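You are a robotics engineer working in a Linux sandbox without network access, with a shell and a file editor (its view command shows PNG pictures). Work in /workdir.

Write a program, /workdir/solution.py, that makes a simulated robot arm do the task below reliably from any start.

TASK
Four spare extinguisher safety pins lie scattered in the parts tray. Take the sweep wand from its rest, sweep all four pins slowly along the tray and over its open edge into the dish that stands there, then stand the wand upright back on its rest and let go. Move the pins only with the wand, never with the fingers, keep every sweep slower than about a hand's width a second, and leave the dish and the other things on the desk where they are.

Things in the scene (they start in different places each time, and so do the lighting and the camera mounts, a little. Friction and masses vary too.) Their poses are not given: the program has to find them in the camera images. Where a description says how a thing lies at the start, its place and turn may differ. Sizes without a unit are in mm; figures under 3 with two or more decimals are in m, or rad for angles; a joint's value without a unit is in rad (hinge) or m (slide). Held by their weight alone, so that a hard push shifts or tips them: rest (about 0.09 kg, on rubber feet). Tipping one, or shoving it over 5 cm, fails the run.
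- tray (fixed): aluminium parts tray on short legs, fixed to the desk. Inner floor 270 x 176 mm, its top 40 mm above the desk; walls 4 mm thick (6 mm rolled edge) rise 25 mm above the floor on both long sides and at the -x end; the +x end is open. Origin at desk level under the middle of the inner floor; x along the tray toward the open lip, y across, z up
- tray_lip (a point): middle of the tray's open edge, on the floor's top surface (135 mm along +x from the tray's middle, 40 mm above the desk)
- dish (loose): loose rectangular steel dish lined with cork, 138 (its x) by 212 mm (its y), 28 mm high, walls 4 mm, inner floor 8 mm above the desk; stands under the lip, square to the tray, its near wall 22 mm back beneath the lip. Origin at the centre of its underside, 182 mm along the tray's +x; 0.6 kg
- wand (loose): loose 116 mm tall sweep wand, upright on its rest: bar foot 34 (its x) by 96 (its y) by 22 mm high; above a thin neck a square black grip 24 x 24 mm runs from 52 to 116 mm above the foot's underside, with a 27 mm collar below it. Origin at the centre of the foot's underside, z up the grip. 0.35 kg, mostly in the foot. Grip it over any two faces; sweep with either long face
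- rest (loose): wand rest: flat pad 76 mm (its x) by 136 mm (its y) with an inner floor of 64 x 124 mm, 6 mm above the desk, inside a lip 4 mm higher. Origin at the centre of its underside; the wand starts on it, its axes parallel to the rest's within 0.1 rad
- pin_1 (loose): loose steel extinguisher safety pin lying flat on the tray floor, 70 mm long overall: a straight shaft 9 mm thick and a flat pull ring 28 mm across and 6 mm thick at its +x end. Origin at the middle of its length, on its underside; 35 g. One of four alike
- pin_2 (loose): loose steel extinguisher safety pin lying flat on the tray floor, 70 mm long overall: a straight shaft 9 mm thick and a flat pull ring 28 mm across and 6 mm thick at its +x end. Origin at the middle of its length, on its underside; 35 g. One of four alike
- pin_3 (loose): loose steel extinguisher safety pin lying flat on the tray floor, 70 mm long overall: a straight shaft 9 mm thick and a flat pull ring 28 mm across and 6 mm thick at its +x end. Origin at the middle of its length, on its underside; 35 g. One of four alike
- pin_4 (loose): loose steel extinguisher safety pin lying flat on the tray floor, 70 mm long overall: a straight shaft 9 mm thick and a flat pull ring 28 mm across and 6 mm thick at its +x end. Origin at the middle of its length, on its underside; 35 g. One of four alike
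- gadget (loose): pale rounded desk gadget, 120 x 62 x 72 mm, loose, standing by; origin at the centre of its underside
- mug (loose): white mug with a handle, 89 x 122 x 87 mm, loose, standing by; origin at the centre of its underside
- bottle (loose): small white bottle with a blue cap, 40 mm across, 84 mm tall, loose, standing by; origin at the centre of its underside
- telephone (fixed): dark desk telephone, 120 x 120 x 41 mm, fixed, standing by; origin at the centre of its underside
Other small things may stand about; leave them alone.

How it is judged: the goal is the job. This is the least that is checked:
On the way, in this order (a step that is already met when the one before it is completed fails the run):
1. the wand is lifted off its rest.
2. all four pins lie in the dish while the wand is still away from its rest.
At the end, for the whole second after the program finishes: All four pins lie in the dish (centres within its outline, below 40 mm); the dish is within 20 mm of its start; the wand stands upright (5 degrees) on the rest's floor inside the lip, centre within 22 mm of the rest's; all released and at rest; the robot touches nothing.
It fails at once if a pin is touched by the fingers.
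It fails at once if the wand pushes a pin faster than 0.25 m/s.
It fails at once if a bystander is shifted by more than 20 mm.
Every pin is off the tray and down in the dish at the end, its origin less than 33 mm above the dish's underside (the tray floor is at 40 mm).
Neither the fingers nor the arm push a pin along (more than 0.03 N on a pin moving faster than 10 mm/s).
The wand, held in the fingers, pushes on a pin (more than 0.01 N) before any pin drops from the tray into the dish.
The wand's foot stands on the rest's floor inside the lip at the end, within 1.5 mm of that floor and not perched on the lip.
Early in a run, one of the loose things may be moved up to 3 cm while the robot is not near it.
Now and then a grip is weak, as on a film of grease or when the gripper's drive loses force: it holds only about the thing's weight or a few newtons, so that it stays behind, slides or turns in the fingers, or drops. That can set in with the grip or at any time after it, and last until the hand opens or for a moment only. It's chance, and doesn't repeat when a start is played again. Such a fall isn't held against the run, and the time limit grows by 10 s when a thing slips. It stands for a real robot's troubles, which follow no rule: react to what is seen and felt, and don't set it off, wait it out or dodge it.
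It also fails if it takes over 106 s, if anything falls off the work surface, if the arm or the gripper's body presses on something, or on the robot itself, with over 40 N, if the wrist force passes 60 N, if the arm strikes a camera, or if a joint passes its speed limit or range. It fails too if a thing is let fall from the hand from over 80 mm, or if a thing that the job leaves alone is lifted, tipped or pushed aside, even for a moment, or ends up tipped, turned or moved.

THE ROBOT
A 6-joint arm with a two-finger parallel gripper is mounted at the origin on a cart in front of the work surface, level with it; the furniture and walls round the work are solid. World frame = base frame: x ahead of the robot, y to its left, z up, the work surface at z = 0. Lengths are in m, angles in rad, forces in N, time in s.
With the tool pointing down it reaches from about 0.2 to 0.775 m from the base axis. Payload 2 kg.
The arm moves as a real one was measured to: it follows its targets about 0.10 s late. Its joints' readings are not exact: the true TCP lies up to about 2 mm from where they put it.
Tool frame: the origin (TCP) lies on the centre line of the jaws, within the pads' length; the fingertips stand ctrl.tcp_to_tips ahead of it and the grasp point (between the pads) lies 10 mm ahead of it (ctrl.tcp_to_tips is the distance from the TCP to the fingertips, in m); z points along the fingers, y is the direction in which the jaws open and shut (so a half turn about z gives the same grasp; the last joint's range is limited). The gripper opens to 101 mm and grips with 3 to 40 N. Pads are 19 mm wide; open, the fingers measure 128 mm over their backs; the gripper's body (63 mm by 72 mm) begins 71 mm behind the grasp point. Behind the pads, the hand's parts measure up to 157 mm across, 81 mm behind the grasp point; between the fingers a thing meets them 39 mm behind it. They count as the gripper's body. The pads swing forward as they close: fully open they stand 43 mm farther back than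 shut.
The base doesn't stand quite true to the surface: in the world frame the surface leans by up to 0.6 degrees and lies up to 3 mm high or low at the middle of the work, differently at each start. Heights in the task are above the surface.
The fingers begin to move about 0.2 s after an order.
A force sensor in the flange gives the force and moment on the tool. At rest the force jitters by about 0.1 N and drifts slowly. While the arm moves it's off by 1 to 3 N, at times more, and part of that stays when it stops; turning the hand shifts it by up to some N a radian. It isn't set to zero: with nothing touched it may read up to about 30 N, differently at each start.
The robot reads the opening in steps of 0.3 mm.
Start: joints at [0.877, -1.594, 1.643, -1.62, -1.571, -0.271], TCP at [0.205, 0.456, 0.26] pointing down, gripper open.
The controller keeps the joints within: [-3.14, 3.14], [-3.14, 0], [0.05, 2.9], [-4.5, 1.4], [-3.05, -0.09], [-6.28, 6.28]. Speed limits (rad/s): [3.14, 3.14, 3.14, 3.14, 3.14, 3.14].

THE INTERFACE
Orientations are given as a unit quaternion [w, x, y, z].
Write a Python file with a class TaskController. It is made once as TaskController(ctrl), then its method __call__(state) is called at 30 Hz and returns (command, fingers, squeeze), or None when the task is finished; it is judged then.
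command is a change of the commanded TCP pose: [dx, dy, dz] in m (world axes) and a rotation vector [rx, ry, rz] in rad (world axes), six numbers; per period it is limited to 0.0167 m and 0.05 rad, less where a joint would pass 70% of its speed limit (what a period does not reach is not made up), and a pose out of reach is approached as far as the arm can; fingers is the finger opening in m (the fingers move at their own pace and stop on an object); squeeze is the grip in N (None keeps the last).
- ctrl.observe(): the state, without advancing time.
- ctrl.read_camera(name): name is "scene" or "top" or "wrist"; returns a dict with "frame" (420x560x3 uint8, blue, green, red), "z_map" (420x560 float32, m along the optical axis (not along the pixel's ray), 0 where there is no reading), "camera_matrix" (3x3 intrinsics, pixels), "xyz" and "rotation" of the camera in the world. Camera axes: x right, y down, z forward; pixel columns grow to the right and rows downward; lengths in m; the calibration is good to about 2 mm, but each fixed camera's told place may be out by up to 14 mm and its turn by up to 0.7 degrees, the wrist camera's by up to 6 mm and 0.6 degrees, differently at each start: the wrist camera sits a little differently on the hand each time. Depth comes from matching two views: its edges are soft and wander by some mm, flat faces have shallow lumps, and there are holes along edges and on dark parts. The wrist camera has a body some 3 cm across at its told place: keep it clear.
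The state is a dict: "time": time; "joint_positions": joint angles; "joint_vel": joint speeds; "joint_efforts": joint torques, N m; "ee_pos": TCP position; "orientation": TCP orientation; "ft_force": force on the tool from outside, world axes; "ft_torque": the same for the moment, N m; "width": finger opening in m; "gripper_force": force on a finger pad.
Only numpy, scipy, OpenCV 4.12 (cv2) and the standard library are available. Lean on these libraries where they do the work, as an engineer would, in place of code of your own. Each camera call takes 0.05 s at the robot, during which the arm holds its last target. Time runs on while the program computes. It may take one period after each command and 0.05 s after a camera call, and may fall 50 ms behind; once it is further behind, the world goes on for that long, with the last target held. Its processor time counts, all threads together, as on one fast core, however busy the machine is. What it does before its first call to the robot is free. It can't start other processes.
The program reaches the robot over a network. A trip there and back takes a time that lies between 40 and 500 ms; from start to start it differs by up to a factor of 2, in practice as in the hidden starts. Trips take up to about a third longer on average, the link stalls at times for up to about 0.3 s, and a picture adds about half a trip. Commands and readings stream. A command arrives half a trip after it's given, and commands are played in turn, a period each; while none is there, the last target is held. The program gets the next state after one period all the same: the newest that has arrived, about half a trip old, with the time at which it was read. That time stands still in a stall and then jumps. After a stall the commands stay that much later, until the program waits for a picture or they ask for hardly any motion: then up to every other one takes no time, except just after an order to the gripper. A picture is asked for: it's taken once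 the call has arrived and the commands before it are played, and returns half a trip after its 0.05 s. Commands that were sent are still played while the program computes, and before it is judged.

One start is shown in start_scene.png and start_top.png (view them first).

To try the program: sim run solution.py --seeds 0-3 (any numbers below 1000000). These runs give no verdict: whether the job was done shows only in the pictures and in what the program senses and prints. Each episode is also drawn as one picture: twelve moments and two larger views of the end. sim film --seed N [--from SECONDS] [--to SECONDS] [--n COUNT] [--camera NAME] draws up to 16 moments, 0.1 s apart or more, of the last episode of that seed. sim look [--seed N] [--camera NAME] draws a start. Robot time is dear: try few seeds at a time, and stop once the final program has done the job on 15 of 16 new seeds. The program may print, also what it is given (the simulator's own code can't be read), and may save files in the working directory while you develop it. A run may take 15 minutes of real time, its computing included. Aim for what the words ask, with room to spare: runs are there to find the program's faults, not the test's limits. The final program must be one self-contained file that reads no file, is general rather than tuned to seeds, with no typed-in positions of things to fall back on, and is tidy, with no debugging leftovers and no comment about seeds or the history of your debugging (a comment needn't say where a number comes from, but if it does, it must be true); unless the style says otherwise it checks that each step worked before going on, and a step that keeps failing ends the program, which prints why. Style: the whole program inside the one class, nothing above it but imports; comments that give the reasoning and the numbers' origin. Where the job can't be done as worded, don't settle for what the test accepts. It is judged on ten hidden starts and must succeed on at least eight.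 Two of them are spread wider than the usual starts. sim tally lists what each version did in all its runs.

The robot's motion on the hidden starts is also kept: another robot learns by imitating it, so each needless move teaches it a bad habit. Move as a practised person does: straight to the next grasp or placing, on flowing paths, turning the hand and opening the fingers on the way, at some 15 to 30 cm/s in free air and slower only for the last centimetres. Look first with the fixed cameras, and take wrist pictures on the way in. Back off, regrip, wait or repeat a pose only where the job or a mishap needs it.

View /workdir/start_scene.png

View /workdir/start_top.png

```bash
cd /workdir; ls -la; sim --help; sim run --help; sim look --help; sim film --help; nproc; python3 -V; python3 -c "import matplotlib"
```

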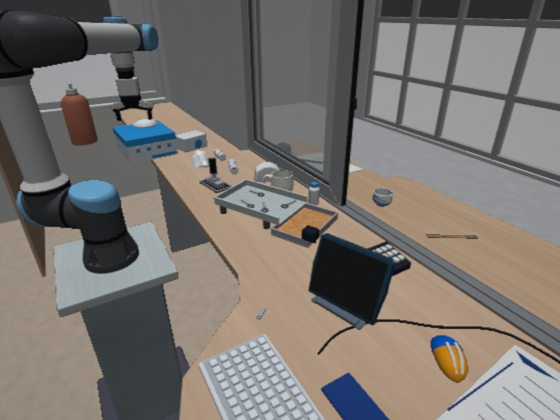

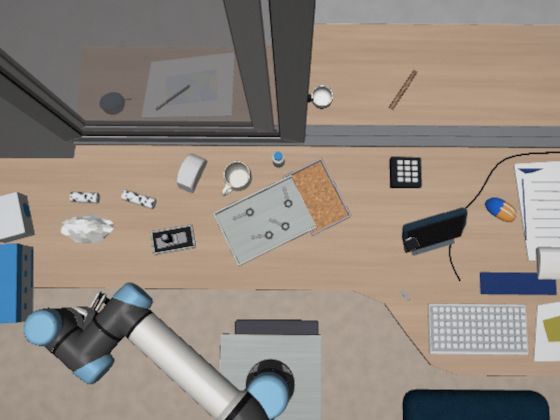

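```text
total 588
drwxr-xr-x  3 agent agent   4096 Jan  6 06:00 .
drwxr-xr-x 23 root  root    4096 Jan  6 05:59 ..
drwxr-xr-x  2 agent agent   4096 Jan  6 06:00 pics
-rw-r--r--  1 agent agent 290153 Jan  1  1970 start_scene.png
-rw-r--r--  1 agent agent 296749 Jan  1  1970 start_top.png
usage: sim [-h] {run,look,film,tally} ...

positional arguments:
  {run,look,film,tally}

options:
  -h, --help            show this help message and exit
usage: sim run [-h] [--seeds SEEDS] [--film] program

positional arguments:
  program

options:
  -h, --help     show this help message and exit
  --seeds SEEDS
  --film
usage: sim look [-h] [--seed SEED] [--camera CAMERA]

options:
  -h, --help       show this help message and exit
  --seed SEED
  --camera CAMERA
usage: sim film [-h] [--seed SEED] [--from START] [--to STOP] [--n N]
                [--camera CAMERA]

options:
  -h, --help       show this help message and exit
  --seed SEED
  --from START
  --to STOP
  --n N
  --camera CAMERA
4
Python 3.13.15
Traceback (most recent call last):
  File "<string>", line 1, in <module>
    import matplotlib
ModuleNotFoundError: No module named 'matplotlib'
```

```bash
cd /workdir; for s in 1 2 3 4 5 6; do sim look --seed $s --camera top; done; sim look --seed 1 --camera wrist; sim look --seed 1; ls pics; python3 -c "import cv2,scipy,numpy;print(cv2.__version__,scipy.__version__,numpy.__version__)"
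```

```text
picture: /workdir/pics/look_1.png
picture: /workdir/pics/look_2.png
picture: /workdir/pics/look_3.png
picture: /workdir/pics/look_4.png
picture: /workdir/pics/look_5.png
picture: /workdir/pics/look_6.png
picture: /workdir/pics/look_7.png
picture: /workdir/pics/look_8.png
look_1.png
look_2.png
look_3.png
look_4.png
look_5.png
look_6.png
look_7.png
look_8.png
4.12.0 1.16.1 2.3.5
```

```bash
cd /workdir; python3 -c "
import cv2,numpy as np
I=[cv2.imread(f'pics/look_{i}.png') for i in range(1,9)]
print([i.shape for i in I])
cv2.imwrite('m.png',np.vstack([np.hstack(I[i:i+2]) for i in (0,2,4,6)]))"
```

View /workdir/m.png

```text
[(420, 560, 3), (420, 560, 3), (420, 560, 3), (420, 560, 3), (420, 560, 3), (420, 560, 3), (420, 560, 3), (420, 560, 3)]
```

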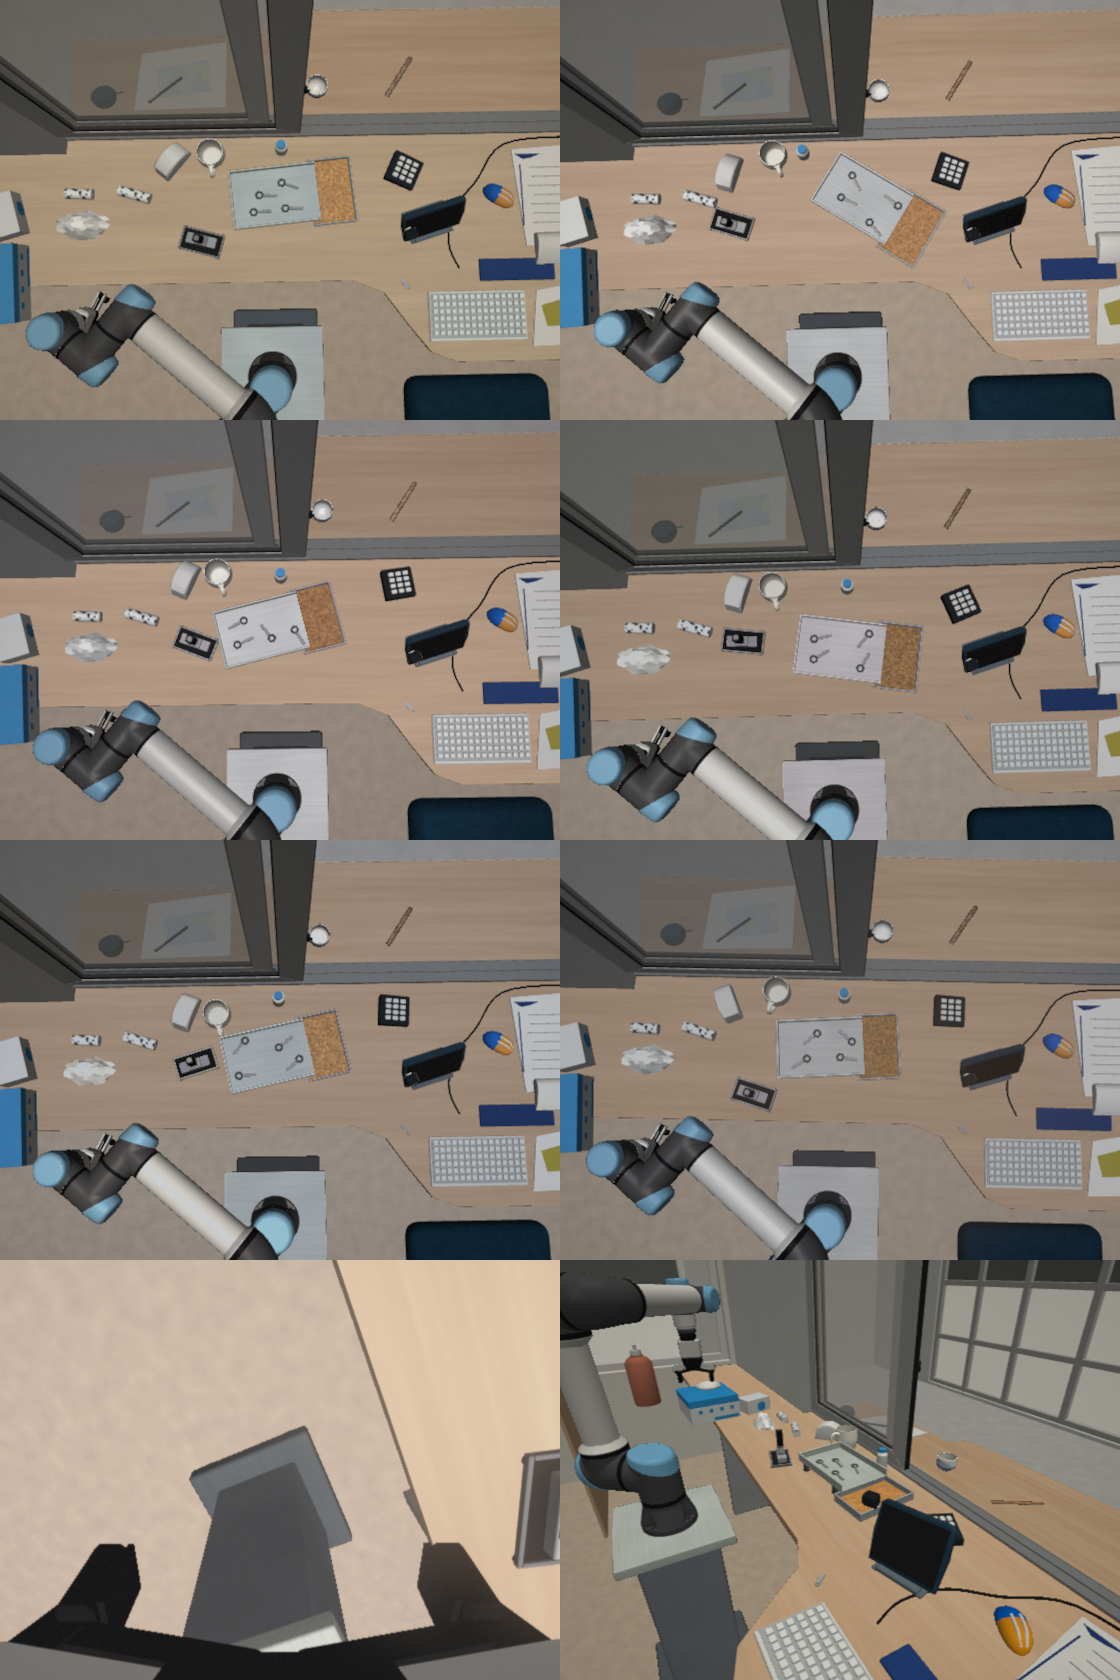

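```bash
cd /workdir; mkdir -p data; cat > probe.py <<'E'
import numpy as np, pickle, time, os
class TaskController:
    def __init__(s, ctrl):
        s.c=ctrl
        print([a for a in dir(ctrl) if not a.startswith('_')], ctrl.tcp_to_tips)
    def __call__(s, st):
        d={'st':st}
        for n in ('top','scene','wrist'):
            d[n]=s.c.read_camera(n); print(n,s.c.observe()['time'],d[n]['xyz'])
        d['top2']=s.c.read_camera('top')
        print(st)
        k=len(os.listdir('data'))
        pickle.dump(d,open(f'data/p{k}.pkl','wb'))
        return None
E
sim run probe.py --seeds 0-5; ls data
```

```text
seed 0: ran (2.65 s)
  peaks (forces smoothed over 0.04 s; joint_speed as a share of its limit): {'wrist_N': 0.03, 'joint_speed': 0.0}
  printed:
    ['Unreachable', 'observe', 'read_camera', 'tcp_to_tips'] 0.025
    top 0.25 [ 0.30356291 -0.04262219  1.79924708]
    scene 0.5833 [-9.72605982e-04 -1.03499351e+00  6.33664147e-01]
    wrist 0.925 [0.24079943 0.54243556 0.40845223]
    {'time': 0.0, 'joint_positions': array([ 0.876672, -1.593912,  1.643448, -1.620288, -1.5708  , -0.271356]), 'joint_vel': array([ 1.42877105e-03, -8.32880115e-04, -2.61875126e-03, -1.04850694e-03,
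           -2.14155515e-03, -9.32414740e-05]), 'joint_efforts': array([-9.10023678e-03, -2.16808972e+01, -2.25027503e+01, -2.40287126e+00,
           -8.53380290e-03,  4.11277421e-03]), 'ee_pos': array([0.20514475, 0.45594853, 0.25997486]), 'orientation': array([ 8.35911236e-06,  8.39728115e-01,  5.43007083e-01, -2.06086034e-05]), 'ft_force': array([ 3.03783347,  5.40206887, -9.02061101]), 'ft_torque': array([ 0.12926343, -0.17198869, -0.05848619]), 'gripper_force': 0.0, 'width': 0.10089}
seed 1: ran (2.9 s)
  peaks (forces smoothed over 0.04 s; joint_speed as a share of its limit): {'wrist_N': 0.04, 'joint_speed': 0.0}
  printed:
    ['Unreachable', 'observe', 'read_camera', 'tcp_to_tips'] 0.025
    top 0.275 [ 0.30792523 -0.0393004   1.78741735]
    scene 0.6917 [ 0.02379549 -1.01038333  0.63600477]
    wrist 1.0917 [0.24079824 0.54243515 0.40844674]
    {'time': 0.0, 'joint_positions': array([ 0.876708, -1.593888,  1.6434  , -1.620324, -1.570788, -0.271284]), 'joint_vel': array([-0.00020285,  0.0007856 , -0.00194324, -0.0005457 ,  0.00334797,
            0.00216809]), 'joint_efforts': array([-2.16556741e-01, -2.12800982e+01, -2.25241562e+01, -2.41825451e+00,
           -1.16594944e-03,  9.53711235e-03]), 'ee_pos': array([0.20514415, 0.4559807 , 0.25999049]), 'orientation': array([-6.31026362e-06,  8.39737889e-01,  5.42991968e-01,  6.23913382e-06]), 'ft_force': array([ 0.68382285, -5.46127328, -2.33448636]), 'ft_torque': array([-0.0486165 ,  0.02757906, -0.06356696]), 'gripper_force': 0.0, 'width': 0.10089}
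seed 2: ran (3.09 s)
  peaks (forces smoothed over 0.04 s; joint_speed as a share of its limit): {'wrist_N': 0.03, 'joint_speed': 0.0}
  printed:
    ['Unreachable', 'observe', 'read_camera', 'tcp_to_tips'] 0.025
    top 0.3 [ 0.28321014 -0.06427743  1.82234803]
    scene 0.7333 [-0.00942716 -1.02969582  0.62869371]
    wrist 1.2 [0.24080351 0.54243835 0.40844156]
    {'time': 0.0, 'joint_positions': array([ 0.876744, -1.593888,  1.643424, -1.6203  , -1.570824, -0.27126 ]), 'joint_vel': array([-0.00080353, -0.00104653,  0.00163699,  0.00097058,  0.00153212,
           -0.00222392]), 'joint_efforts': array([ 4.04626000e-02, -2.17987457e+01, -2.24960900e+01, -2.39915180e+00,
           -6.54443950e-03, -7.44344448e-03]), 'ee_pos': array([0.2051265 , 0.45596924, 0.25997629]), 'orientation': array([ 1.80262827e-05,  8.39734631e-01,  5.42997006e-01, -1.13031022e-05]), 'ft_force': array([-0.23103474, -1.82512186, -7.82409606]), 'ft_torque': array([ 0.07246196,  0.10446026, -0.02518524]), 'gripper_force': 0.0, 'width': 0.10089}
seed 3: ran (3.05 s)
  peaks (forces smoothed over 0.04 s; joint_speed as a share of its limit): {'wrist_N': 0.05, 'joint_speed': 0.0}
  printed:
    ['Unreachable', 'observe', 'read_camera', 'tcp_to_tips'] 0.025
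    top 0.3083 [ 0.28272314 -0.05678163  1.81189121]
    scene 0.7333 [-0.00246987 -1.01365434  0.63144281]
    wrist 1.1417 [0.24080107 0.5424366  0.40844819]
    {'time': 0.0, 'joint_positions': array([ 0.87672 , -1.593888,  1.6434  , -1.6203  , -1.570752, -0.271296]), 'joint_vel': array([-0.00125745,  0.00139695,  0.00068533,  0.00017729, -0.00077612,
           -0.0012843 ]), 'joint_efforts': array([ 2.57200179e-01, -2.19009250e+01, -2.24923245e+01, -2.38384333e+00,
            1.35337048e-02, -1.49544283e-03]), 'ee_pos': array([0.20512541, 0.45598458, 0.25998809]), 'orientation': array([-1.99145112e-05,  8.39731373e-01,  5.43002044e-01, -1.05812243e-05]), 'ft_force': array([2.64445792, 0.20038859, 0.65913109]), 'ft_torque': array([-0.00026804, -0.03579662, -0.01134514]), 'gripper_force': 0.0, 'width': 0.10089}
seed 4: ran (3.2 s)
  peaks (forces smoothed over 0.04 s; joint_speed as a share of its limit): {'wrist_N': 0.02, 'joint_speed': 0.0}
  printed:
    ['Unreachable', 'observe', 'read_camera', 'tcp_to_tips'] 0.025
    top 0.3333 [ 0.30711225 -0.03910229  1.7829824 ]
    scene 0.7917 [ 0.01286279 -1.00161268  0.66765887]
    wrist 1.2667 [0.2407957  0.54243375 0.4084466 ]
    {'time': 0.0, 'joint_positions': array([ 0.876708, -1.593888,  1.643412, -1.620276, -1.570788, -0.271308]), 'joint_vel': array([-8.48726386e-05,  6.24137663e-04, -1.14206379e-03, -5.62732446e-04,
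           -1.27055278e-03,  1.05228006e-03]), 'joint_efforts': array([-1.54240671e-01, -2.13228085e+01, -2.25299589e+01, -2.41477048e+00,
           -1.62574613e-02, -5.57396951e-03]), 'ee_pos': array([0.20513216, 0.4559663 , 0.25997979]), 'orientation': array([ 2.63276729e-06,  8.39731373e-01,  5.43002044e-01, -2.23968436e-05]), 'ft_force': array([-6.82077479, -0.76243879, -1.9528403 ]), 'ft_torque': array([ 7.60346506e-05,  2.10076690e-01, -6.74195600e-02]), 'gripper_force': 0.0, 'width': 0.10089}
seed 5: ran (2.53 s)
  peaks (forces smoothed over 0.04 s; joint_speed as a share of its limit): {'wrist_N': 0.02, 'joint_speed': 0.0}
  printed:
    ['Unreachable', 'observe', 'read_camera', 'tcp_to_tips'] 0.025
    top 0.2167 [ 0.27289564 -0.0596977   1.81157643]
    scene 0.525 [ 0.00786053 -1.00378323  0.62657683]
    wrist 0.8167 [0.24080478 0.54243873 0.40844493]
    {'time': 0.0, 'joint_positions': array([ 0.87672 , -1.593912,  1.643412, -1.620336, -1.570776, -0.271332]), 'joint_vel': array([ 0.000821  ,  0.00271249, -0.00134982, -0.00230447,  0.00070272,
           -0.00020268]), 'joint_efforts': array([-1.47672350e-02, -2.18268139e+01, -2.25085536e+01, -2.39009147e+00,
           -2.30040662e-02,  4.82005556e-03]), 'ee_pos': array([0.2051342 , 0.45598356, 0.25999735]), 'orientation': array([-1.56144864e-05,  8.39721599e-01,  5.43017160e-01,  1.59051333e-05]), 'ft_force': array([ 1.05452868, -6.28782301, -1.29513984]), 'ft_torque': array([-0.38621342, -0.12011478,  0.25804543]), 'gripper_force': 0.0, 'width': 0.10089}
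6 run
p0.pkl
p1.pkl
p2.pkl
p3.pkl
p4.pkl
p5.pkl
```

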